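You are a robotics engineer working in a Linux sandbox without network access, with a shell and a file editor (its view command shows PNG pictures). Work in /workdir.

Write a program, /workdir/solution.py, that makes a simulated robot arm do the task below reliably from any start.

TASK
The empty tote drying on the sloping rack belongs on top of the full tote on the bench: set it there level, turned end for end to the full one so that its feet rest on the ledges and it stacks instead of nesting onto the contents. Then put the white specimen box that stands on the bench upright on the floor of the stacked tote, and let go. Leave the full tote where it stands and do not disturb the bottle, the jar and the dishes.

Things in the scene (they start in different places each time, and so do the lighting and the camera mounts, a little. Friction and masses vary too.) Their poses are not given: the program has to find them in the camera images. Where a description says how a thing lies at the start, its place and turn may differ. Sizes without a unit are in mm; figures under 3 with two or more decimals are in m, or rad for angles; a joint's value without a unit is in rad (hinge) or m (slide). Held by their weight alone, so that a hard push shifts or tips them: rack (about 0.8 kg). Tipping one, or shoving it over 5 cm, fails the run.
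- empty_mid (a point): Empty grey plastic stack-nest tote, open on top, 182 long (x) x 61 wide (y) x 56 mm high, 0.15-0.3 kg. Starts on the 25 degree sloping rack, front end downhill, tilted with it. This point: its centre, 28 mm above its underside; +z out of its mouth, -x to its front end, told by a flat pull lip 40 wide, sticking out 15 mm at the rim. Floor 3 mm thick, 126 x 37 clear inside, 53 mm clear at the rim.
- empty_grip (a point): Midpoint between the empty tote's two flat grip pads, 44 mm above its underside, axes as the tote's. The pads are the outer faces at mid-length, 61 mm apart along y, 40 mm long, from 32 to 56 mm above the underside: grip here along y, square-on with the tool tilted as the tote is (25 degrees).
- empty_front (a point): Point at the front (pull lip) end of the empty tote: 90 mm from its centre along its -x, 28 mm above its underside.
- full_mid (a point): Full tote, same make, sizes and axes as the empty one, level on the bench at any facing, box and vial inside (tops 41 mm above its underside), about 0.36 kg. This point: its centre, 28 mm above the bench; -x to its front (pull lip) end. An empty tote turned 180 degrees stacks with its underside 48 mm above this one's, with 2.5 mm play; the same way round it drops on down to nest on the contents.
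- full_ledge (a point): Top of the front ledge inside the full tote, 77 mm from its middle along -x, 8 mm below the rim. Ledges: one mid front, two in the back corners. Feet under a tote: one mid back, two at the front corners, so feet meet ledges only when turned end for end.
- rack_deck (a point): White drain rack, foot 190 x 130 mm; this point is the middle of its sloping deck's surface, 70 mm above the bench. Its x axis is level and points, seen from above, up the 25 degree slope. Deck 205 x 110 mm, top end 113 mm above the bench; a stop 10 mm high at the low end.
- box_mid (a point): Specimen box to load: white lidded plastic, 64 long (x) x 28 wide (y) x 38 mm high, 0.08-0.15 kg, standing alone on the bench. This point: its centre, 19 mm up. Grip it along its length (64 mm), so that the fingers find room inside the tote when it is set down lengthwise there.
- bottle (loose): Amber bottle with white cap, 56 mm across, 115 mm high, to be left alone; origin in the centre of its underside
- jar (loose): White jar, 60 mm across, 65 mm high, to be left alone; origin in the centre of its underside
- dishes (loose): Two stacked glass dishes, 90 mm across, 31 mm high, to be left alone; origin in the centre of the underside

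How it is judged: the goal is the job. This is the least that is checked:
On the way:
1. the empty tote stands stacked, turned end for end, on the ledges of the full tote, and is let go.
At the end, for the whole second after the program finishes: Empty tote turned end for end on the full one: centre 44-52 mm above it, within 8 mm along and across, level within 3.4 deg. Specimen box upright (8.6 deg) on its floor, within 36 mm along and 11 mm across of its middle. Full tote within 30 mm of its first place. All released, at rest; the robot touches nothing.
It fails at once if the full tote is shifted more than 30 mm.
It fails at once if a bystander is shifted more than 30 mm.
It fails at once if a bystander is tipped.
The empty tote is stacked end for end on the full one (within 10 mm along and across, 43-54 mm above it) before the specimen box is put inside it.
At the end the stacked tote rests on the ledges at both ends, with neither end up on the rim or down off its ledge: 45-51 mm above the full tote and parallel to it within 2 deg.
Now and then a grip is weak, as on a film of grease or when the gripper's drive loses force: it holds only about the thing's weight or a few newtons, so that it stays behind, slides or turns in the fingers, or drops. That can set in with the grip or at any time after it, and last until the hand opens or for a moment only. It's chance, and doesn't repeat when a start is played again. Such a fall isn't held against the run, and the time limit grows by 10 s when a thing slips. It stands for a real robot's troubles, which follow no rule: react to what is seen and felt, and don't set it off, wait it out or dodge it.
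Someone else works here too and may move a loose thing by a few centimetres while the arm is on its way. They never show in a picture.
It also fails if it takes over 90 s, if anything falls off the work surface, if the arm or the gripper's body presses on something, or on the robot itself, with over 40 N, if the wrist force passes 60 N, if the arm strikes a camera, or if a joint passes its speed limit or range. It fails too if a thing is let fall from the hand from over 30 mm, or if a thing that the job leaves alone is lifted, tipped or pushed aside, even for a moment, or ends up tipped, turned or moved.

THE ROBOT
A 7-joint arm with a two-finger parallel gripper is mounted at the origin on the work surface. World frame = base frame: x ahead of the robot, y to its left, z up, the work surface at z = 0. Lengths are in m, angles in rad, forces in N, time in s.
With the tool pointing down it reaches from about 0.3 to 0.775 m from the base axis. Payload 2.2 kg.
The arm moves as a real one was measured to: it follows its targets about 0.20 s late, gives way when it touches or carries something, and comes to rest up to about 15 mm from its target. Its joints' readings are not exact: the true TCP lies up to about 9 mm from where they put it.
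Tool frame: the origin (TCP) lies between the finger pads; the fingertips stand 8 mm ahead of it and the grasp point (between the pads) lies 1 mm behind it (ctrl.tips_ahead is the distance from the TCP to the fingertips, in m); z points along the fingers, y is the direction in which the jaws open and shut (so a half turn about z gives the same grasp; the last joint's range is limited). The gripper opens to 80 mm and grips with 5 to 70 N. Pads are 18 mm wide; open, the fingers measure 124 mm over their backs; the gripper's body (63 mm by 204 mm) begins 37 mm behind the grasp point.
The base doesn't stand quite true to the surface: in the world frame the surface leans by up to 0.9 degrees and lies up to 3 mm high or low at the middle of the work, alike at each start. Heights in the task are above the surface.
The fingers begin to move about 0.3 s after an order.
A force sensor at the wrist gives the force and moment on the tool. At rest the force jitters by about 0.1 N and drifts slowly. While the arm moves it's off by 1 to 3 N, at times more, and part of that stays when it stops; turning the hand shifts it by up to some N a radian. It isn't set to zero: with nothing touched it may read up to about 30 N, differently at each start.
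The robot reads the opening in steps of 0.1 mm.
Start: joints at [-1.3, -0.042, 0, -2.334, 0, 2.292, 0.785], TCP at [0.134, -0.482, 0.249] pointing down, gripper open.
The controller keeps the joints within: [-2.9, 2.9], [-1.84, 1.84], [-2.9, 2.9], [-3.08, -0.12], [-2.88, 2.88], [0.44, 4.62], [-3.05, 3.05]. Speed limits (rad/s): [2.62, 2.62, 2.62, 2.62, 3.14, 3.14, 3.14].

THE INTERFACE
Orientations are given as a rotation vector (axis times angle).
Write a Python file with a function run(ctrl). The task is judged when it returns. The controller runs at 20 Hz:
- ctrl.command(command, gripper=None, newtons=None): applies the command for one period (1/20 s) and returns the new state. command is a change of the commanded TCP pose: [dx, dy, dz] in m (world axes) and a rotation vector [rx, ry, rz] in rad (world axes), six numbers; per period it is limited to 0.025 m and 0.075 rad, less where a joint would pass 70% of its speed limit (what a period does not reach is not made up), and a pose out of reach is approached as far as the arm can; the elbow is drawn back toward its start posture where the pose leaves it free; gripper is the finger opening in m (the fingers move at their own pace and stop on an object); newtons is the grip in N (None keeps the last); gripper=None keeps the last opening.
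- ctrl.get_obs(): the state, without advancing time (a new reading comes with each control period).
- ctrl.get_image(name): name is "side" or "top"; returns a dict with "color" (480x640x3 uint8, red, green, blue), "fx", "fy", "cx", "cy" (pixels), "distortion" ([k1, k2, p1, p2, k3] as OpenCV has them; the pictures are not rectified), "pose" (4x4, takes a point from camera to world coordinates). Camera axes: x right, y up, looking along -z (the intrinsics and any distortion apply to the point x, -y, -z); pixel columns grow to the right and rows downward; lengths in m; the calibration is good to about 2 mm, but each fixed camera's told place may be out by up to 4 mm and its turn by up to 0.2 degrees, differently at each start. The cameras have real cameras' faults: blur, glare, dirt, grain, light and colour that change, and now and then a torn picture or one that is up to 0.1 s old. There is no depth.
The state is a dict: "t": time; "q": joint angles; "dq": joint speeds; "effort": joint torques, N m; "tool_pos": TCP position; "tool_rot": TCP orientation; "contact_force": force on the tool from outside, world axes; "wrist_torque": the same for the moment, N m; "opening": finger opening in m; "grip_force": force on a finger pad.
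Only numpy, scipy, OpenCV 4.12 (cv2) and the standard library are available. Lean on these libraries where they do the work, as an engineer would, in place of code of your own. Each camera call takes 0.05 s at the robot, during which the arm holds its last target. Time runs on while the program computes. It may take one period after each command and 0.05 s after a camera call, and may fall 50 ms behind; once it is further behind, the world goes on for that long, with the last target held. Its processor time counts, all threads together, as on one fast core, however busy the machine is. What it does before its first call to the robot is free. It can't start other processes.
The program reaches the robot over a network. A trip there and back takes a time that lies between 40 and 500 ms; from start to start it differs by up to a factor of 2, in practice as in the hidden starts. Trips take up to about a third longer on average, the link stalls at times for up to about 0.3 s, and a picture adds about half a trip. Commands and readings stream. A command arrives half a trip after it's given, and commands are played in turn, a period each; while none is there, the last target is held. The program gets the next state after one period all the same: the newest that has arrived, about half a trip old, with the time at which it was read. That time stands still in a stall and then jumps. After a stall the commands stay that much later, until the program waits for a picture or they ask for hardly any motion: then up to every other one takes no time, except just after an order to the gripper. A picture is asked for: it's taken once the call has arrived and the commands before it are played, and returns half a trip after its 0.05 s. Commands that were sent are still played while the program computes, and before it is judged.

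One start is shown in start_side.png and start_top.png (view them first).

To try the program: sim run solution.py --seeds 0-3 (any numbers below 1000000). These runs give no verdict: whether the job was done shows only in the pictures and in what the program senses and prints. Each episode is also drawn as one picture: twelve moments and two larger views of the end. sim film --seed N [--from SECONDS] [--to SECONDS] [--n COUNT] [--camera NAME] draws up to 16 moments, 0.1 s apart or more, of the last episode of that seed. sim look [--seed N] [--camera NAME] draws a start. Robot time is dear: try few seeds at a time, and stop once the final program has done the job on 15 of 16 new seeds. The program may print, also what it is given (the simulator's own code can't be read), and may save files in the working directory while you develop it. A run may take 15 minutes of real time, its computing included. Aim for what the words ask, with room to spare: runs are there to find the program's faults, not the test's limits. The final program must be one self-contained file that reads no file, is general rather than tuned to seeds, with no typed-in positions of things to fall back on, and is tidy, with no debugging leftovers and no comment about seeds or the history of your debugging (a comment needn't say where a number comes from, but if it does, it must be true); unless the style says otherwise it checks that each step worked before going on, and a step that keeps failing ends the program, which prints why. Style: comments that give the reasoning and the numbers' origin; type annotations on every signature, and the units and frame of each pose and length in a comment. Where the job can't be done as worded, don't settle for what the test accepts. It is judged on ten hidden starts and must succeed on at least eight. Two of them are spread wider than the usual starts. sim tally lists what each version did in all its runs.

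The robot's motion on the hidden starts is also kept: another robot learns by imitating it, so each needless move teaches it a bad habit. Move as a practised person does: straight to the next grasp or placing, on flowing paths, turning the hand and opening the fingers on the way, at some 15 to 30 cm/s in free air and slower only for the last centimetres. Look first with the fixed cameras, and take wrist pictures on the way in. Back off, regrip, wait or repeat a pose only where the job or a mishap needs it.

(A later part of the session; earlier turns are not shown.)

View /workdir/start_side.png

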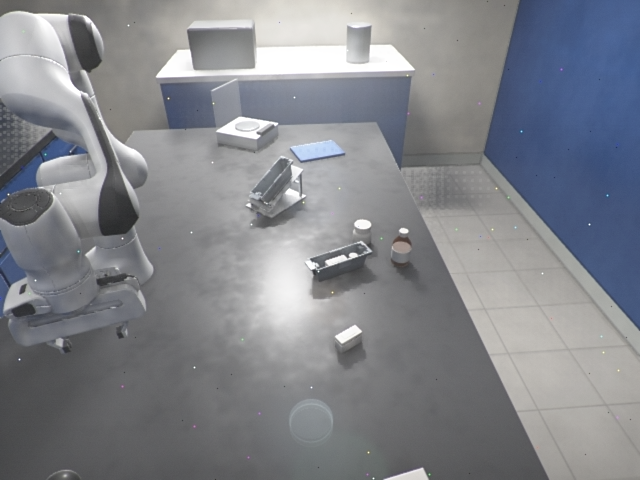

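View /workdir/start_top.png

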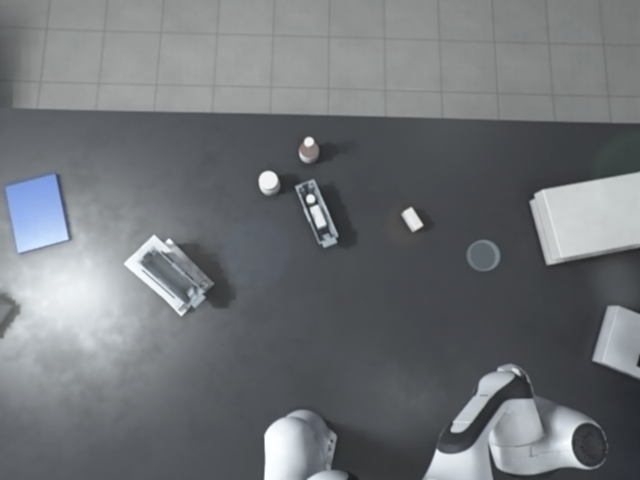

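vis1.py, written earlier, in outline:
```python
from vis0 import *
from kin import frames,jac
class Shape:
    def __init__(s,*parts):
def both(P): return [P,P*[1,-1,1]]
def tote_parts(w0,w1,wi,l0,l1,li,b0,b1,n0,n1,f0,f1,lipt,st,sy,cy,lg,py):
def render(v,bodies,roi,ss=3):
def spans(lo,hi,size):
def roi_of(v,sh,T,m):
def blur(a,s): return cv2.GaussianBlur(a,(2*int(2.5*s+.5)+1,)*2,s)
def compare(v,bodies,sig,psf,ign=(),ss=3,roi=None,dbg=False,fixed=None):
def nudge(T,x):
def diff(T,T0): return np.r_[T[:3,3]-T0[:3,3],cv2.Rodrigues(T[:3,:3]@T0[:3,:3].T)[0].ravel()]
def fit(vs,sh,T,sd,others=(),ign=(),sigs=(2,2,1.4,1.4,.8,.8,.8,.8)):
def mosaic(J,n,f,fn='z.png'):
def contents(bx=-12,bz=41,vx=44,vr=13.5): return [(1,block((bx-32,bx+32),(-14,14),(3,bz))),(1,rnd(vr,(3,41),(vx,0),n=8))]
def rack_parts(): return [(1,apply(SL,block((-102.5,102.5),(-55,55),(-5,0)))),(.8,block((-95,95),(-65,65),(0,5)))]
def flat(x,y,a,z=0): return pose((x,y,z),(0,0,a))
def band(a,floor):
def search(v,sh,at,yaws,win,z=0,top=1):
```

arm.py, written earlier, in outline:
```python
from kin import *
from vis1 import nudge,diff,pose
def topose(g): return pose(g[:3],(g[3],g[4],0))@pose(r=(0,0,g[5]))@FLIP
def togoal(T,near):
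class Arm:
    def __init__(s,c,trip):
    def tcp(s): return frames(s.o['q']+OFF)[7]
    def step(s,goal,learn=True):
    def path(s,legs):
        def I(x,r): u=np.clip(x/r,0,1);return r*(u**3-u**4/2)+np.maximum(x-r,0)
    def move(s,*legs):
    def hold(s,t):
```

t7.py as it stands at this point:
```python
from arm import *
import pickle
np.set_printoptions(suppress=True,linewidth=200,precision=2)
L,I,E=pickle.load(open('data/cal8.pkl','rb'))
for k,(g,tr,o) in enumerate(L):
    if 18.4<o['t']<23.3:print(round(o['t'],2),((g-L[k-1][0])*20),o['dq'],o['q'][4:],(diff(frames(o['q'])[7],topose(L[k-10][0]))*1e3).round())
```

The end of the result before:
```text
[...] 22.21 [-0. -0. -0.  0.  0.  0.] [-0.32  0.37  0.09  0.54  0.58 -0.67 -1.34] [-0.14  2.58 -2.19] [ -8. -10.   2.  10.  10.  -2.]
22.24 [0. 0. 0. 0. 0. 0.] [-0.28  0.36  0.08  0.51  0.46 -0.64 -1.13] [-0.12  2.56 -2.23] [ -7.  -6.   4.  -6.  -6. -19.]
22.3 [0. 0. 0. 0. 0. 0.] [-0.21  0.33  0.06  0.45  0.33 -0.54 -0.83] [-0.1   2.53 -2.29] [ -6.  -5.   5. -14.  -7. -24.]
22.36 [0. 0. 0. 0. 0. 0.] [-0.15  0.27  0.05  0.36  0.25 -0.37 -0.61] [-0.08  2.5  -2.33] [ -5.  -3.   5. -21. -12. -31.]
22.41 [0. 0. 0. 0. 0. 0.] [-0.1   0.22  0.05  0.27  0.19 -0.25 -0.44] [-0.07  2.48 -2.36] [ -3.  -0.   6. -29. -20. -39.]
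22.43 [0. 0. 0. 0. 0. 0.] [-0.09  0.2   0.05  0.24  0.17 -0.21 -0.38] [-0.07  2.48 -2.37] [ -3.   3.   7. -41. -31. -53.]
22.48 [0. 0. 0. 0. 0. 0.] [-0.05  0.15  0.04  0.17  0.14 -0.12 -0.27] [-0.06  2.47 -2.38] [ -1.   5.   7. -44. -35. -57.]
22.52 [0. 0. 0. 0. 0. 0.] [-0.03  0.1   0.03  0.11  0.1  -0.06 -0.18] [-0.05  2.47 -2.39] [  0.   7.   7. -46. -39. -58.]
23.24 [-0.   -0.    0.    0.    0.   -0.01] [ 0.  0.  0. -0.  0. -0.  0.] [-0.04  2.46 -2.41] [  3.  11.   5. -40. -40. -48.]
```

```bash
cd /workdir; export OPENBLAS_NUM_THREADS=1; sed -i 's|d\[3:\])/1.25|d[3:])/(1.25 if abs(d[3])+abs(d[4])<.1 else .7)|' cal.py; for s in 19 12; do sim run cal.py --seeds $s | cut -c1-200| awk 'NR<9||NR%4==0'; mv data/cal.pkl data/cal$s.pkl; done
cat > t8.py <<'E'
from vis1 import *
from arm import FLIP
import sys
np.set_printoptions(suppress=True,linewidth=200,precision=1)
L,I,E=pickle.load(open('data/cal8.pkl','rb'));J=[]
for a,b,o in I[4:28]:
  for im in(a,b):
    v=View(im);Hd=frames(o['q'])[7];c=v.project(Hd[:3,3]).astype(int)
    J.append(overlay(v,[(TOTE,Hd@pose((0,0,.044))@FLIP)],(c[0]-55,c[1]-55,110,110),2))
mosaic(J,8,1)
E
python3 t8.py
```

View /workdir/z.png

```text
seed 19: ran (83.72 s, 0.36 s of it while the program computed)
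  peaks (forces smoothed over 0.04 s; joint_speed as a share of its limit): {'wrist_N': 2.41, 'joint_speed': 0.7}
  printed:
    trip 0.325
    6.3 [-1.7 -3.8 -2.8 -4.5  3.9 -1.5] [ 1.1  1.6  0.8  2.  -4.1  2.1] [ -4.7 -10.8  10.7] 0.080055
    8.8 [ 1.   1.8  0.3  3.2 -5.2  1.9] [  1.9   5.8   3.    7.9 -11.1   5.1] [ -4.8 -10.5  10.3] 0.080055
    10.6 [ 1.6  1.7  0.4  1.8 -3.5  0. ] [ 0.5  3.7  2.7  4.7 -5.3  3.7] [-4.1 -9.8 10. ] 0.06075
    13.2 [-4.2 -3.1 -1.8 -4.8  1.6  1.8] [-3.1  0.9  0.9  0.3 -4.2  5.1] [ -4.5 -10.3   8.9] 0.06075
    25.4 [ 4.   1.6  0.7  0.6 -0.1 -5.9] [ 3.9  1.8  3.3 -4.2 -2.   6.6] [ -4.1 -10.4   9.2] 0.06075
    36.3 [-0.3 -0.2  0.5  1.1 -1.8  0.2] [-0.5  0.2  1.4 -0.4 -1.5  5.5] [ -4.2 -10.5   9. ] 0.06075
    47.3 [ -2.3 -10.4  -5.   27.5  68.9  59.9] [ 1.2  3.   2.5 -2.7 -9.4  2.3] [ -4.2 -10.3   9. ] 0.06075
    59.7 [  0.8   1.2  -0.5 -26.2 -91.8  37.4] [ -4.    9.7  13.9  17.6 -35.2 -34.6] [ -4.4 -10.7   9.2] 0.06075
    70.3 [-2.3  0.8 -3.4  3.1 -6.6 -9. ] [  2.5   2.1  21.    1.2   5.8 -32.8] [ -4.2 -10.8   8.9] 0.06075
    82.2 [-1.7 -0.3 -1.2 -2.5 15.8 -9.7] [  5.1  -0.1  25.6   7.8 -10.2 -20.7] [ -4.2 -10.3   9.3] 0.06075
seed 12: ran (84.43 s, 0.32 s of it while the program computed)
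  peaks (forces smoothed over 0.04 s; joint_speed as a share of its limit): {'wrist_N': 3.81, 'joint_speed': 0.63}
  printed:
    trip 0.47500000000000003
    6.3 [ -13.4  -61.4    6.4   12.5   36.8 -136.6] [ 0.1  0.1  1.2 -2.4 -0.5 -1.9] [ 4.1 12.7 -3.1] 0.080055
    8.9 [  -8.   -54.8   10.1   11.1   -2.5 -100.5] [  5.9   6.8   2.1  -9.8 -25.3  24.8] [ 4.1 12.8 -3.2] 0.080055
    10.8 [  -6.5  -48.9    6.4   18.2   -4.5 -109.9] [ 10.   11.   -2.  -18.2 -22.2  41.3] [ 3.  12.4 -1.2] 0.004995
    13.5 [ -6.6 -44.7   5.9   2.7   8.5 -62.5] [ 10.   17.8  -0.6 -17.3 -29.3  68.8] [ 3.9 12.7 -5.7] 0.00486
    26.1 [ -0.  -27.    0.4  25.7 -27.9 -27.9] [ 14.9  32.   -4.6  -4.4  -8.7 107.3] [ 3.8 13.9 -5.5] 0.00486
    38.3 [  0.1 -13.8   1.  -48.7  34.   -1.7] [ 14.2  44.9  -4.3 -24.6  14.7 130.3] [ 3.8 12.4 -5.8] 0.00486
    51.2 [ 0.  -3.7 -1.7 37.3 45.9 22.9] [ 15.5  57.5  -4.6 -22.9 -30.2 128.7] [ 3.5 12.8 -5.7] 0.00486
    63.5 [  0.    2.7   0.4 -11.4 -47.1 -22.4] [ 15.1  60.4  -4.  -21.7 -17.8 122.3] [ 4.3 13.3 -5.5] 0.00486
    74.0 [  2.8  -2.5  -1.  -41.9  -7.6  -0.4] [ 16.1  56.2  -6.5 -25.9  21.3 129. ] [ 4.3 12.8 -5.5] 0.00486
seed 12 drawn, picture: /workdir/pics/film_30_12.png
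```

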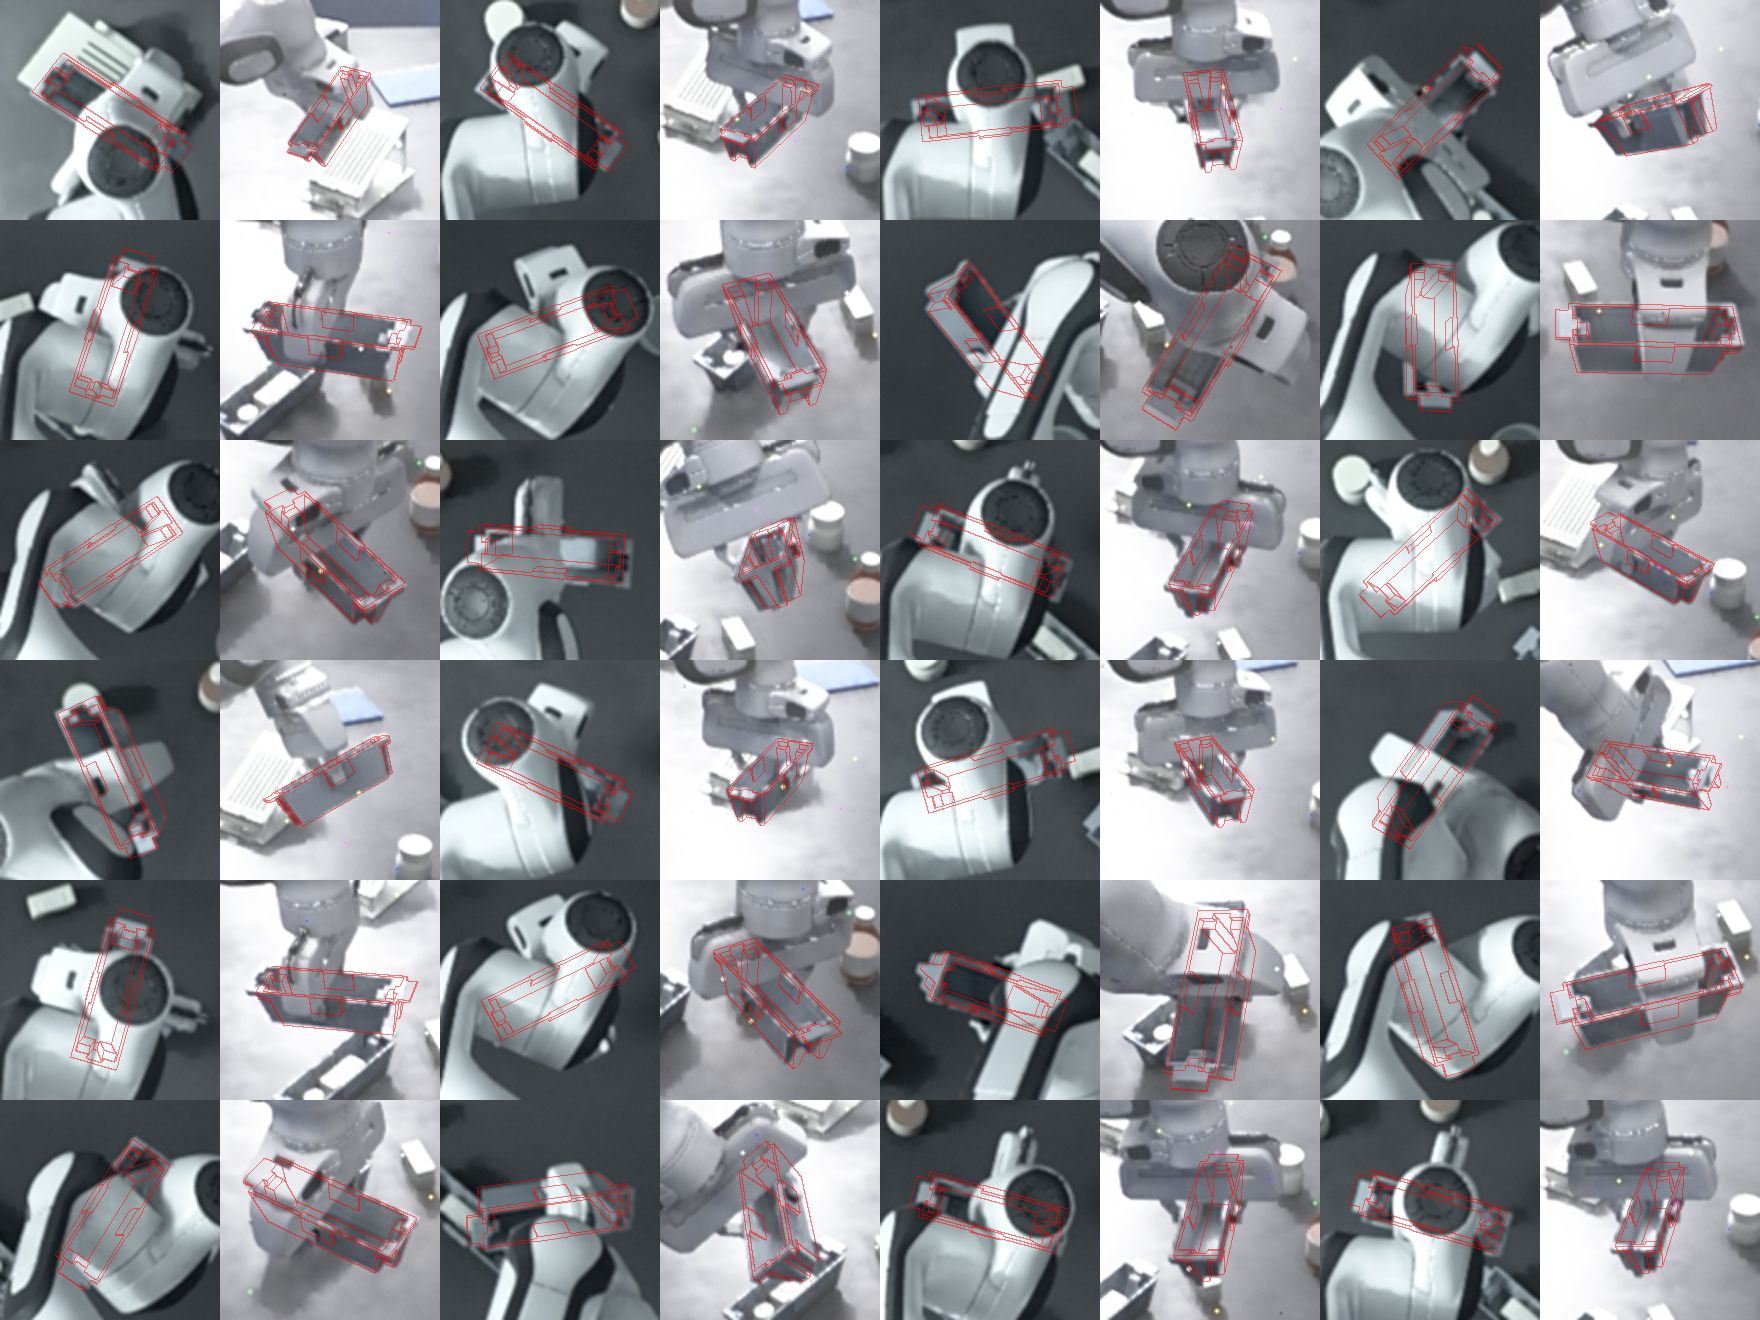

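```bash
cd /workdir; export OPENBLAS_NUM_THREADS=1; cat >> vis1.py <<'E'
def side(P): return P[:,[0,2,1]]
LINKS=[(4,Shape((1,rnd(66,(-400,-170),r2=62,n=8)),(1,np.vstack([side(rnd(54,(30,128),n=8)),block((-35,35),(20,95),(-190,-170))])))),
 (5,Shape((1,np.vstack([rnd(56,(-40,60),n=8),rnd(45,(-45,50),(88,0),n=8)])))),
 (6,Shape((1,rnd(50,(-92,107),r2=46)))),
 (7,Shape((1,block((-30,30),(-103,103),(-104,-37),(-20,20))),(1,block((-33,33),(-104,108),(-135,-100)))))]
FINGER=Shape((1,block((-11,11),(9,27),(-38,9),(-10,10),(0,14))))
def armbodies(F,op):
    return [(s,F[k]) for k,s in LINKS]+[(FINGER,F[7]@pose(r=(0,0,a))@pose((0,op/2,0))) for a in(0,np.pi)]
E
cat > t8.py <<'E'
from vis1 import *
from arm import FLIP
np.set_printoptions(suppress=True,linewidth=200,precision=1)
L,I,E=pickle.load(open('data/cal12.pkl','rb'))
for k,(g,tr,o) in enumerate(L[:90:4]):print(g[:3]*1e3,o['tool_pos']*1e3,o['q'],o['dq'])
L,I,E=pickle.load(open('data/cal8.pkl','rb'));J=[]
for a,b,o in I[4:16]:
  for im in(a,b):
    v=View(im);F=frames(o['q']);c=v.project(F[7,:3,3]*.7+F[5,:3,3]*.3).astype(int)
    J.append(overlay(v,armbodies(F,o['opening']),(c[0]-75,c[1]-75,150,150),2))
mosaic(J,6,1)
E
python3 t8.py
```

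View /workdir/z.png

```text
[ 133.9 -481.8  249.6] [ 133.9 -481.9  249.6] [-1.3 -0.   0.  -2.3 -0.   2.3  0.8] [-0. -0.  0. -0.  0.  0.  0.]
[ 136.8 -471.   249.5] [ 133.9 -481.9  249.6] [-1.3 -0.   0.  -2.3  0.   2.3  0.8] [-0. -0.  0. -0. -0.  0.  0.]
[ 147.2 -431.5  249. ] [ 133.9 -481.5  249.3] [-1.3 -0.   0.  -2.3 -0.   2.3  0.8] [-0. -0.  0. -0. -0.  0. -0.]
[ 163.4 -370.4  248.3] [ 135.4 -477.4  247.1] [-1.3 -0.   0.  -2.3  0.   2.3  0.8] [ 0.  -0.1  0.  -0.1  0.   0.  -0.1]
[ 180.3 -306.7  247.5] [ 143.5 -457.1  244.5] [-1.3 -0.1  0.  -2.4  0.   2.3  0.7] [ 0.1 -0.3  0.1 -0.4  0.1  0.  -0.3]
[ 197.1 -243.   246.8] [ 160.8 -411.6  242.9] [-1.2 -0.2  0.  -2.5  0.1  2.3  0.7] [ 0.3 -0.6  0.1 -0.7  0.3  0.  -0.4]
[ 214.  -179.3  246. ] [ 182.2 -349.8  243.8] [-1.2 -0.3  0.  -2.7  0.1  2.3  0.6] [ 0.5 -0.8  0.1 -0.8  0.3  0.  -0.3]
[ 230.8 -115.6  245.3] [ 201.5 -282.   244.5] [-1.1 -0.5  0.1 -2.8  0.2  2.3  0.5] [ 0.6 -0.9  0.1 -0.7  0.3 -0.1 -0.2]
[247.7 -51.9 244.5] [ 217.7 -217.8  244.7] [-0.9 -0.7  0.1 -2.9  0.2  2.3  0.5] [ 0.7 -0.9  0.2 -0.6  0.4 -0.2 -0.1]
[264.6  11.8 243.8] [ 235.4 -149.9  247. ] [-0.9 -0.9  0.3 -3.   0.5  2.2  0.4] [-0.4 -0.9  1.4 -0.2  1.6 -0.8 -0.8]
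[281.4  75.5 243. ] [ 240.7 -110.4  252.1] [-1.  -1.1  0.5 -3.   0.7  2.   0.3] [-0.7 -0.9  1.  -0.   0.9 -0.9 -0.6]
[298.3 139.2 242.3] [244.2 -74.8 248.5] [-1.1 -1.3  0.7 -3.   1.   1.7  0.1] [-0.5 -1.2  1.1  0.   1.2 -1.7 -0.5]
[315.1 202.9 241.5] [251.6 -20.8 236.2] [-1.2 -1.5  0.9 -3.   1.2  1.4  0.1] [ 0.2 -1.2  0.7  0.   0.7 -0.7  0. ]
[331.8 265.7 240.4] [271.3  23.  242.4] [-1.  -1.7  1.  -3.   1.3  1.4  0.2] [ 1.3 -0.7  0.4  0.   0.5  0.1  0.7]
[345.3 312.6 231.7] [282.1  90.6 245.7] [-0.8 -1.8  1.1 -3.   1.4  1.4  0.3] [ 1.  -0.2  0.5  0.2  0.5  0.3  0.5]
[353.2 330.9 209.7] [291.5 145.7 246.1] [-0.6 -1.8  1.2 -3.   1.5  1.5  0.3] [ 0.3 -0.   0.4  0.4  0.5  0.3  0. ]
[357.9 333.7 180.5] [312.8 201.6 247.9] [-0.6 -1.8  1.3 -2.9  1.6  1.6  0.3] [-0.   0.1  0.3  0.6  0.2  0.5 -0. ]
[361.9 335.5 155.3] [330.8 250.5 238.9] [-0.6 -1.7  1.4 -2.7  1.6  1.7  0.3] [-0.   0.4  0.4  0.4  0.3  0.6 -0. ]
[363.8 336.4 143.2] [340.9 265.3 216.4] [-0.6 -1.7  1.4 -2.7  1.7  1.8  0.3] [ 0.   0.5  0.5  0.   0.3  0.6 -0.2]
[364.  336.5 141.7] [344.7 264.9 186. ] [-0.6 -1.6  1.5 -2.7  1.7  2.   0.3] [-0.   0.5  0.4  0.   0.3  0.6 -0.2]
[364.  336.5 141.7] [343.9 266.3 161.7] [-0.6 -1.5  1.6 -2.7  1.8  2.1  0.3] [-0.1  0.4  0.3  0.1  0.1  0.5 -0.2]
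[364.  336.5 141.7] [350.6 275.2 148.1] [-0.7 -1.2  1.7 -2.7  1.7  2.3  0.2] [-0. -0.  0.  0. -0.  0. -0.]
[364.7 336.8 140.1] [350.6 275.2 148.1] [-0.7 -1.2  1.7 -2.7  1.7  2.3  0.2] [-0. -0. -0.  0. -0. -0. -0.]
```

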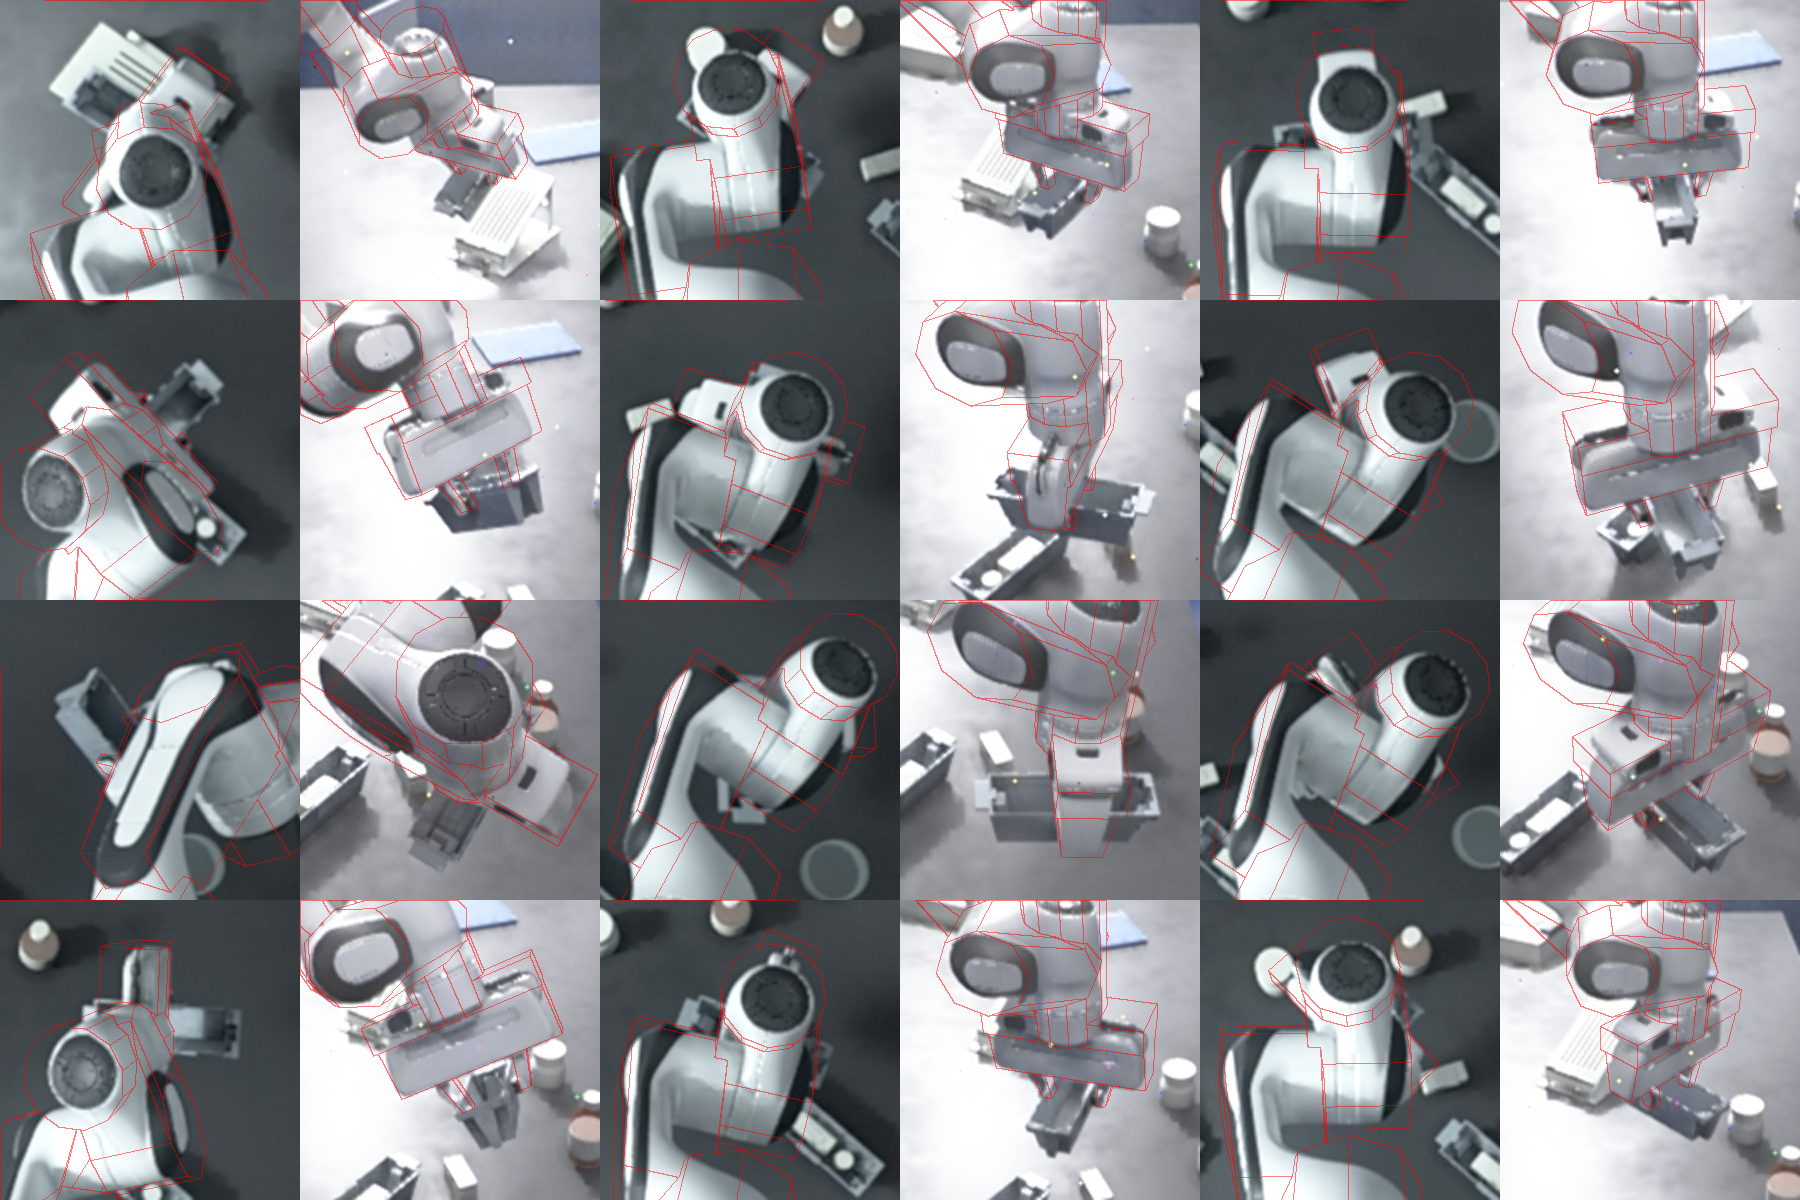

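```bash
cd /workdir; export OPENBLAS_NUM_THREADS=1; cat > bundle.py <<'E'
from vis1 import *
import vis1,sys,os
from scipy.optimize import least_squares
from multiprocessing import Pool
np.set_printoptions(suppress=True,linewidth=200,precision=1)
G0=pose((0,0,.044),(np.pi,0,0));O=pickle.load(open('data/poses.pkl','rb'));GAM=float(os.environ.get('GAM',1))
idx={};sd=[]
def var(n,s):
    if n not in idx:idx[n]=slice(len(sd),len(sd)+len(s));sd.extend(s)
    return n
var('q',[.03]*7);var('bench',[.003,.015,.015]);var('h',[.003]);obs=[]
for c in(0,1):var(('cam',c),[.0015]*3+[.0015]*3)
def add(s,c,im,kind,o=None):
    v=View(im);v.grey=(255*(v.grey.clip(0)/255)**GAM).astype(np.float32)
    var((s,c),[.002]*3+[.0015]*3)
    var((s,kind),dict(held=[.005,.0002,.005,.002,.03,.002],full=[.02,.02,.1],box=[.02,.02,.1],empty=[.02,.02,.1])[kind]);obs.append((s,c,v,kind,o))
for s in range(24):
    d=pickle.load(open(f'data/s{s}.pkl','rb'))['im']
    for c in(0,1):
        for k in('full','box','empty'):add(s,c,d[c][1],k)
for s,f,k0 in[(0,'ex1',8),(8,'cal8',4),(19,'cal19',4)]+[(int(s),'cal'+s,4) for s in sys.argv[1:]]:
    for i in pickle.load(open(f'data/{f}.pkl','rb'))[1][k0:]:
        for c in(0,1):
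            if s==0 and i[2]['tool_pos'][2]>.3:continue
            add(s,c,i[c],'held',i[2])
sd=np.array(sd)
def model(x,ob,arm=False):
    s,c,v,kind,o=ob;p=x[idx[s,kind]];e=x[idx[s,c]]+x[idx['cam',c]];C=v.T@pose(e[:3],e[3:])@v.W;b=x[idx['bench']];Bn=pose((.5,0,b[0]),(b[1],b[2],0))@pose((-.5,0,0))
    if kind=='held':
        F=frames(o['q']+x[idx['q']])
        return armbodies(C@F,o['opening']) if arm else C@F[7]@nudge(G0,p)
    T=O[s][dict(full=0,empty=1,box=2)[kind]];T=flat(T[0,3]+p[0],T[1,3]+p[1],np.arctan2(T[1,0],T[0,0])+p[2])
    if kind=='empty':T=T@pose((0,0,.0692+x[idx['h']][0]),(0,-np.radians(25),0))
    return C@Bn@T
def meas(j):
    ob=obs[j];s,c,v,kind,o=ob;T=model(x,ob);sh=dict(held=TOTE,empty=TOTE,full=FULL,box=BOX)[kind];ign=model(x,ob,1) if kind=='held' else []
    oth=[(RACK,O[s][3])] if kind=='empty' else []
    R=v.T[:3,:3];T0=T
    for sg in([3,3,2,2] if outer==0 else [])+[1.4,1.4,.8,.8,.8]:
        r=compare(v,[(sh,T),*oth],sg,PSF(v),ign)
        if r is None:return None
        u=T[:3,3]-v.T[:3,3];u/=np.linalg.norm(u);Cf=np.zeros((6,6));Cf[:3,:3]=.0005**2*np.eye(3)+.02**2*np.outer(u,u);Cf[3:,3:]=.02**2*np.eye(3)-(.02**2-.005**2)*np.outer(u,u)
        A=np.linalg.inv(np.eye(6)+r['H']@Cf);H=A@r['H'];g=A@r['g'];P=np.diag(1/np.array([.006 if outer==0 else .002]*3+[.03 if outer==0 else .01]*3)**2);Tl=T
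        T=nudge(T,np.linalg.solve(H+P,g-P@diff(T,T0)))
    Lc=np.linalg.cholesky((H+H.T)/2+np.eye(6)*1e-3);return Tl,Lc.T,np.linalg.solve(Lc,g),r['score'],len(r['i']),diff(T,T0)
x=np.zeros(len(sd))
for outer in range(3):
    with Pool(4) as p:M=p.map(meas,range(len(obs)))
    for it in range(6):
        A=np.diag(1/sd**2);b=-x/sd**2;chi=[]
        for ob,m in zip(obs,M):
            if m is None or m[3]<.25:chi.append(np.nan);continue
            f=lambda x:m[1]@diff(model(x,ob),m[0])-m[2];r=f(x);ii=np.concatenate([np.arange(len(sd))[idx[k]] for k in(('q',) if ob[3]=='held' else('bench','h'))+(('cam',ob[1]),ob[:2],(ob[0],ob[3]))])
            D=[]
            for i in ii:y=x.copy();y[i]+=1e-5;D.append((f(y)-r)/1e-5)
            D=np.array(D).T;w=1/(1+r@r/16);A[np.ix_(ii,ii)]+=w*D.T@D;b[ii]-=w*D.T@r;chi.append(np.linalg.norm(r))
        x=x+np.linalg.solve(A,b)
    S=np.sqrt(np.diag(np.linalg.inv(A)));chi=np.array(chi)
for k in idx:
    if k in('q','bench','h') or k[0]=='cam' or k[1]=='held':print(k,x[idx[k]]*1e3,S[idx[k]]*1e3)
for c in(0,1):
    print('cam rms',np.std([x[idx[s,c]] for s in range(24)],0)*1e3)
    for kind in('full','box','empty','held'):
        j=[j for j,o in enumerate(obs) if o[1]==c and o[3]==kind and chi[j]==chi[j]];D=np.array([np.r_[obs[k][2].W[:3,:3]@M[k][5][:3],M[k][5][3:]] for k in j])*1e3
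        print(c,kind,len(j),'chi',np.percentile(chi[j],[50,90]),'score %.2f'%np.median([M[k][3] for k in j]),D.mean(0),D.std(0))
pickle.dump((x,idx),open('data/bundle.pkl','wb'))
if os.environ.get('V'):
  for ob,m,c in zip(obs,M,chi):
    if ob[3]=='held' and ob[1]==1 and m:print(ob[0],ob[4]['tool_pos']*1e3,ob[4]['q'][4:],round(m[3],2),m[4],round(c,1),np.r_[ob[2].W[:3,:3]@m[5][:3],m[5][3:]]*1e3)
E
time V=1 python3 bundle.py; GAM=2 python3 bundle.py;  GAM=.5 python3 bundle.py
```

```text
q [  2.1   5.3  -0.1  -0.3  20.  -16.6 -21.9] [2.6 1.6 2.3 1.4 1.6 1.3 2.4]
bench [-1.1  7.2  1.5] [0.9 1.5 1.5]
h [1.2] [0.6]
('cam', 0) [ 0.1  0.1 -2.1  1.  -0.7  1.1] [1.2 1.1 1.1 1.  1.  1. ]
('cam', 1) [ 0.8  0.2 -0.1 -0.4 -1.2  1.4] [1.1 1.  1.1 0.8 0.9 1.1]
(0, 'held') [  0.6  -0.1 -10.8   0.1  30.8   0. ] [0.8 0.2 1.2 2.  4.9 1.9]
(8, 'held') [ 7.8 -0.  -6.2 -1.8 13.3 -1.5] [0.2 0.1 0.5 1.5 2.  1.7]
(19, 'held') [  0.7  -0.  -10.2   3.6  21.3   1.5] [0.2 0.1 0.5 1.6 2.2 1.7]
cam rms [0.9 1.1 0.8 0.8 0.7 0.7]
0 full 24 chi [1.6 2.1] score 0.72 [-0.2  0.3 -0.  -0.5 -0.7  1. ] [0.4 0.5 0.  2.8 2.8 1.9]
0 box 24 chi [1.5 2.6] score 0.84 [ 0.1 -0.3 -0.1 -0.2 -2.  -0.1] [0.4 0.4 0.1 1.6 1.3 2. ]
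0 empty 24 chi [1.8 3.3] score 0.40 [ 0.1 -0.1 -0.  -2.1 -0.7 -0.6] [0.4 1.  0.1 2.6 1.9 2.5]
0 held 42 chi [1.7 2.5] score 0.62 [ 0.1  0.1 -0.   1.2 -0.2 -0.3] [0.7 0.7 0.1 1.6 1.5 3.3]
cam rms [1.1 1.1 0.8 0.9 0.9 0.6]
1 full 24 chi [1.1 1.9] score 0.69 [ 0.1  0.1 -0.1 -0.7  1.2 -0.6] [0.2 0.2 0.1 1.9 3.1 1.8]
1 box 24 chi [2.9 4.1] score 0.62 [-0.3 -0.2 -0.   3.7  0.1  0.1] [0.5 0.6 0.2 4.  4.5 3.2]
1 empty 24 chi [1.1 1.7] score 0.52 [-0.   0.1 -0.  -0.7  0.2 -0.2] [0.3 0.4 0.1 1.3 1.7 2. ]
1 held 58 chi [1.7 3.3] score 0.57 [-0.1 -0.   0.1  0.6 -0.2  0.6] [0.8 0.7 0.1 1.7 3.4 2.9]
0 [493.4 239.6 169.4] [-0.2  3.1  1.1] 0.6 1220 1.2 [-0.   0.   0.2 -1.7  0.4  0.6]
0 [495.5  -0.3 194.2] [-0.   2.4  0.8] 0.54 1510 1.1 [ 0.1 -0.1  0.2  1.1 -1.9 -1. ]
0 [ 493.8 -100.2  194.5] [-0.   2.4  2.1] 0.42 821 2.3 [ 1.2 -0.5  0.4  0.7 -2.2 -0.4]
8 [440.1 338.1 175.8] [0.3 3.  0.1] 0.54 634 3.9 [-1.5 -0.4  0.4  2.6 -2.7  1.1]
8 [577.9  81.2 178.1] [-0.   2.4 -0. ] 0.64 803 1.8 [ 0.8 -0.8 -0.1  2.1  3.2 -2.8]
8 [509.9  -1.6 181.1] [-0.   2.5 -0.9] 0.5 744 2.4 [ 0.6 -0.1  0.4  1.4  2.1 -1.9]
8 [ 531.2 -112.7  238.6] [-1.   2.8 -0.8] 0.67 1340 1.9 [ 0.4 -0.8  0.   1.8 -1.2 -0.3]
8 [ 526.  -218.9  185.6] [-0.   2.5 -2.4] 0.56 1502 3.0 [ 1.1 -0.7  0.1  1.8 -4.9 -0.5]
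8 [ 473.2 -312.2  184.6] [-0.   2.4 -1.7] 0.36 1256 3.4 [-2.3  0.5 -0.4  0.1 -0.7  4.8]
8 [ 633.3 -360.7  239.5] [ 0.5  1.6 -0.9] 0.41 1179 3.7 [-2.5 -0.   0.3  1.1 -0.7  6.2]
8 [ 644.6 -352.5  180.9] [0.1 2.  0.2] 0.54 1827 1.1 [ 0.2  0.4 -0.1 -0.8 -2.1  2.5]
8 [ 603.1 -286.6  180.1] [0.2 2.2 1.2] 0.54 1423 1.3 [ 0.1 -0.6 -0.1  0.8 -1.5 -0.2]
8 [ 614.6 -181.2  238.9] [-0.6  2.9  2.7] 0.48 1070 3.3 [-0.1  1.8  0.1 -3.1  3.4 -1.9]
8 [558.5 -62.5 183.2] [0.1 2.4 2.5] 0.67 959 0.8 [ 0.2  0.1  0.1 -0.7  0.5 -1.4]
8 [599.6  41.2 178.8] [0.  2.3 1.6] 0.68 999 1.1 [ 0.3  0.5  0.  -0.2 -2.2  0.4]
8 [595.3  98.2 239.9] [-0.9  2.6  1.3] 0.62 1451 1.2 [ 0.2  0.5  0.1 -0.1  1.6  1.1]
8 [510.7 103.  181.2] [-0.1  2.4 -0.1] 0.61 762 2.3 [ 1.2 -0.6  0.1  1.6  5.1 -5. ]
8 [543.3  51.1 178.5] [-0.1  2.4 -0.9] 0.62 774 1.0 [-0.1 -0.1  0.1  0.1 -3.5  2.2]
8 [504.6 -36.2 233.9] [ 0.9  2.7 -2.7] 0.61 893 1.6 [-0.8 -0.7 -0.1  0.9 -0.9  0.8]
8 [ 443.7 -156.3  176.6] [-0.1  2.6 -2.4] 0.57 1348 2.6 [-0.6 -1.   0.1  3.2 -2.   3. ]
8 [ 616.9 -270.3  180.6] [-0.   2.2 -1.7] 0.52 1310 1.6 [-0.7  0.2  0.   1.  -1.   4.2]
8 [ 488.6 -346.3  240.3] [ 0.7  2.1 -1.7] 0.42 1613 2.6 [-0.8  1.  -0.1 -4.1  1.3  3.7]
8 [ 484.2 -363.7  178.2] [ 0.1  2.2 -0.2] 0.58 1868 1.1 [-0.2  0.1 -0.1  0.1 -0.6  4. ]
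8 [ 478.5 -334.1  180.6] [0.2 2.3 0.6] 0.49 1501 0.9 [-0.  -0.1 -0.  -0.7  2.5 -2.3]
8 [ 439.7 -244.5  238.8] [1.3 2.6 0.6] 0.4 1434 1.0 [-0.2  0.4  0.1 -0.2  0.9 -1.8]
8 [ 592.5 -143.   186.2] [0.1 2.5 2.2] 0.4 1044 2.9 [-0.1  1.8  0.1 -2.9  6.2 -5.5]
8 [572.6 -23.8 183.8] [0.  2.6 2.5] 0.59 885 1.1 [ 0.4  0.2  0.1  0.1 -0.  -2.4]
8 [435.1  63.2 242.5] [-0.9  3.   2.5] 0.6 1000 1.1 [-0.4 -0.   0.1 -0.1  1.  -1.9]
8 [518.3 103.2 179.7] [0.1 2.4 1.1] 0.57 1242 2.1 [ 0.4  0.6  0.1  0.2 -6.2  1.2]
8 [442.5  85.6 183.3] [0.  2.3 0.2] 0.62 877 2.6 [ 0.8 -1.2  0.2  1.8  0.  -3.7]
8 [569.9  11.1 237.5] [-0.8  2.8 -0.2] 0.7 725 2.5 [-0.4  0.2  0.2 -1.2 -8.6  6.1]
8 [564.7 -98.9 180.1] [-0.3  2.3 -1.3] 0.7 1131 0.7 [ 0.3  0.   0.1  0.1 -1.2 -0.7]
8 [ 584.2 -215.5  179.7] [-0.2  2.5 -2.2] 0.55 1707 1.4 [ 0.4 -0.3  0.   1.5 -2.8  0.9]
19 [443.6 381.9 176.1] [-0.1  3.   0.9] 0.59 730 3.4 [ 1.   1.4  0.2 -4.  -6.   3.1]
19 [492.1  81.6 178.1] [ 0.   2.5 -0.1] 0.66 863 1.1 [ 0.5 -0.4 -0.   1.5  1.5 -1.6]
19 [434.9  -1.3 181.5] [-0.   2.5 -1. ] 0.52 779 3.6 [-1.3  1.5  0.1  0.6 -5.8  6.8]
19 [ 511.1 -110.7  236.6] [-0.3  3.2 -1.3] 0.7 1050 0.7 [-0.2 -0.3  0.   0.2  1.5 -0.8]
19 [ 551.3 -228.3  180.7] [ 0.   2.4 -2.3] 0.65 1417 1.5 [-0.3 -0.6  0.1  2.2 -0.3  2.2]
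19 [ 645.4 -322.9  180. ] [ 0.   2.1 -2.5] 0.64 1985 1.1 [ 0.3  0.3 -0.1  0.3 -1.3  1.4]
19 [ 523.8 -368.   240.9] [ 0.6  2.  -2.3] 0.51 1554 3.8 [-1.9 -0.7  0.2  3.   7.7  3.3]
19 [ 519.1 -352.8  181. ] [ 0.   2.3 -1.1] 0.42 1452 2.4 [ 0.8  0.7  0.   0.3  3.9 -5.7]
19 [ 449.7 -287.1  180.5] [ 0.   2.4 -0.3] 0.48 1552 1.2 [-0.3 -0.3  0.   0.8  1.5  2.5]
19 [ 474.  -181.7  239.1] [-1.   3.1  1.3] 0.61 2131 1.6 [0.2 0.5 0.1 0.3 0.2 4.2]
19 [441.  -63.8 179.2] [0.  2.5 1.1] 0.46 1035 1.7 [-0.6 -0.7 -0.   2.3  2.4  1.2]
19 [599.9  38.9 179.5] [-0.   2.4  1.9] 0.56 888 2.6 [ 0.3  0.7  0.1  0.9 -9.9  5.6]
19 [553.4  90.  235. ] [-0.6  2.4  3. ] 0.52 495 2.2 [ 0.   0.5  0.3  0.9 -2.5  1.9]
19 [570.7 101.3 170.3] [0.1 2.3 1.6] 0.54 882 1.7 [-0.6 -0.5 -0.2  3.8 -0.7 -0.7]
19 [637.5  50.5 175.4] [-0.   2.3  0.7] 0.57 1177 2.6 [-1.  -0.5  0.1  4.1  5.   2.2]
19 [595.8 -47.6 237.9] [ 0.9  2.8 -1.1] 0.68 1082 0.7 [-0.1 -0.2  0.1  1.   1.   0.6]
19 [ 593.6 -163.7  179.5] [-0.   2.5 -1.3] 0.6 1068 1.1 [-0.5 -0.1  0.1  0.3 -0.1  2. ]
19 [ 449.7 -274.9  180.1] [ 0.1  2.6 -2. ] 0.67 1336 0.6 [ 0.  -0.4  0.   0.4  0.7 -0.6]
19 [ 518.8 -336.8  230. ] [ 0.6  2.9 -3. ] 0.65 1620 1.9 [-0.5  0.2  0.  -0.2  5.8 -3.4]
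19 [ 434.  -361.8  176.5] [-0.1  2.4 -1.9] 0.51 1428 2.1 [-0.1 -1.4  0.2  1.2 -0.2  1. ]
19 [ 593.8 -330.5  176.6] [-0.1  2.2 -1.4] 0.53 1325 1.3 [-0.4  0.3  0.1  1.8  1.4  1.3]
19 [ 604.  -244.   237.1] [ 0.3  3.1 -0.7] 0.61 1675 2.1 [ 0.6  0.1  0.1  2.2  4.8 -3.8]
19 [ 606.7 -126.7  179.8] [0.  2.3 0.5] 0.54 1549 1.7 [ 0.9  0.2  0.   0.8 -0.6  0.1]
19 [493.  -13.8 180.6] [0.  2.5 1.5] 0.51 949 2.6 [-0.9 -1.4 -0.2  3.6  2.4 -0.5]
19 [449.2  72.2 238.8] [-0.8  2.3  2.8] 0.59 824 1.3 [ 0.1 -0.   0.2 -0.5 -2.8  2.8]
q [  0.9   5.7   1.    0.2  19.9 -15.9 -21.7] [2.6 1.6 2.3 1.4 1.6 1.2 2.3]
bench [-1.2  6.8  3.2] [0.9 1.5 1.5]
h [0.9] [0.6]
('cam', 0) [-0.2  0.2 -0.6  0.7 -0.4  1. ] [1.2 1.1 1.1 1.  1.  1. ]
('cam', 1) [ 0.7 -0.4 -0.6 -0.8 -1.4  1.6] [1.1 1.  1.1 0.8 0.9 1.1]
(0, 'held') [  1.   -0.1 -10.4   0.1  30.1  -0.1] [0.8 0.2 1.1 2.  4.8 1.9]
(8, 'held') [ 7.8 -0.  -6.2 -1.9 13.9 -1.6] [0.2 0.1 0.5 1.4 1.9 1.7]
(19, 'held') [ 0.6 -0.  -9.9  3.8 20.8  1.6] [0.2 0.1 0.5 1.6 2.1 1.7]
cam rms [0.8 1.1 0.7 0.8 0.6 0.8]
0 full 24 chi [1.6 2.6] score 0.71 [-0.   0.4  0.  -2.3 -0.7  1.4] [0.3 0.5 0.1 2.9 3.  2.4]
0 box 24 chi [1.8 2.7] score 0.83 [ 0.  -0.3  0.  -0.3 -2.4 -0.5] [0.3 0.5 0.2 1.7 1.3 2.2]
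0 empty 24 chi [1.5 3.5] score 0.41 [ 0.  -0.2 -0.1 -1.2 -0.6 -0.2] [0.3 1.1 0.1 2.3 2.3 2.3]
0 held 41 chi [1.7 2.6] score 0.59 [ 0.   0.1 -0.   0.8  0.2 -0.4] [0.9 0.6 0.1 1.6 1.2 3.5]
cam rms [1.1 1.1 0.8 0.9 0.9 0.6]
1 full 24 chi [1.2 2.2] score 0.68 [ 0.1  0.1 -0.1 -1.4  1.6 -0.9] [0.2 0.2 0.1 1.8 3.  2.3]
1 box 24 chi [2.6 3.8] score 0.67 [-0.2 -0.2 -0.1  3.   0.1  0.3] [0.5 0.5 0.2 3.7 4.5 3. ]
1 empty 24 chi [1.1 1.8] score 0.51 [-0.   0.1 -0.1 -0.7  0.1 -0.3] [0.4 0.4 0.1 1.3 1.9 2. ]
1 held 58 chi [1.6 3.4] score 0.56 [-0.1  0.   0.   0.2 -0.   0.5] [0.7 0.8 0.1 2.  3.5 2.9]
q [  1.7   5.5   0.3  -0.1  19.6 -17.1 -21.8] [2.7 1.6 2.4 1.5 1.7 1.3 2.4]
bench [-1.1  7.7  1.1] [0.9 1.5 1.6]
h [1.1] [0.6]
('cam', 0) [ 0.2  0.1 -2.8  1.1 -0.8  1.1] [1.2 1.1 1.1 1.  1.  1. ]
('cam', 1) [ 0.7  0.4  0.2 -0.2 -1.   1.2] [1.1 1.  1.1 0.9 0.9 1.1]
(0, 'held') [  0.5  -0.  -10.9   0.1  31.2   0.1] [0.8 0.2 1.2 2.  5.1 1.9]
(8, 'held') [ 7.8 -0.1 -6.1 -1.7 12.7 -1.6] [0.2 0.1 0.6 1.5 2.  1.7]
(19, 'held') [  0.7   0.  -10.3   3.5  21.4   1.4] [0.2 0.1 0.6 1.6 2.2 1.7]
cam rms [0.9 1.2 0.9 0.8 0.7 0.6]
0 full 24 chi [1.6 2.2] score 0.71 [-0.2  0.3 -0.1  0.5 -0.5  1. ] [0.4 0.5 0.  2.8 2.8 1.9]
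0 box 24 chi [1.9 2.9] score 0.82 [ 0.2 -0.3 -0.2 -0.1 -1.3 -0.2] [0.4 0.4 0.1 1.3 1.4 2.1]
0 empty 24 chi [2.  3.1] score 0.40 [ 0.1 -0.1 -0.  -2.4 -0.7 -0.5] [0.5 0.9 0.2 2.9 1.7 2.7]
0 held 42 chi [1.8 2.3] score 0.61 [ 0.1  0.1 -0.   1.3 -0.3 -0.3] [0.7 0.8 0.1 1.7 1.6 3.1]
cam rms [1.1 1.  0.8 0.9 0.9 0.5]
1 full 24 chi [1.2 1.8] score 0.67 [ 0.1  0.1 -0.1 -0.1  0.9 -0.6] [0.2 0.2 0.1 2.1 3.5 1.6]
1 box 24 chi [3.  4.1] score 0.59 [-0.3 -0.3  0.   4.1  0.3  0.1] [0.4 0.7 0.3 3.8 4.2 3.1]
1 empty 24 chi [1.  1.8] score 0.51 [-0.   0.1 -0.  -0.7  0.3 -0.2] [0.2 0.4 0.1 1.3 1.8 2. ]
1 held 58 chi [1.8 2.9] score 0.55 [-0.1 -0.   0.1  0.9 -0.1  0.5] [0.8 0.6 0.1 1.6 3.4 3. ]

real	0m19.249s
user	0m33.219s
sys	0m1.187s
```

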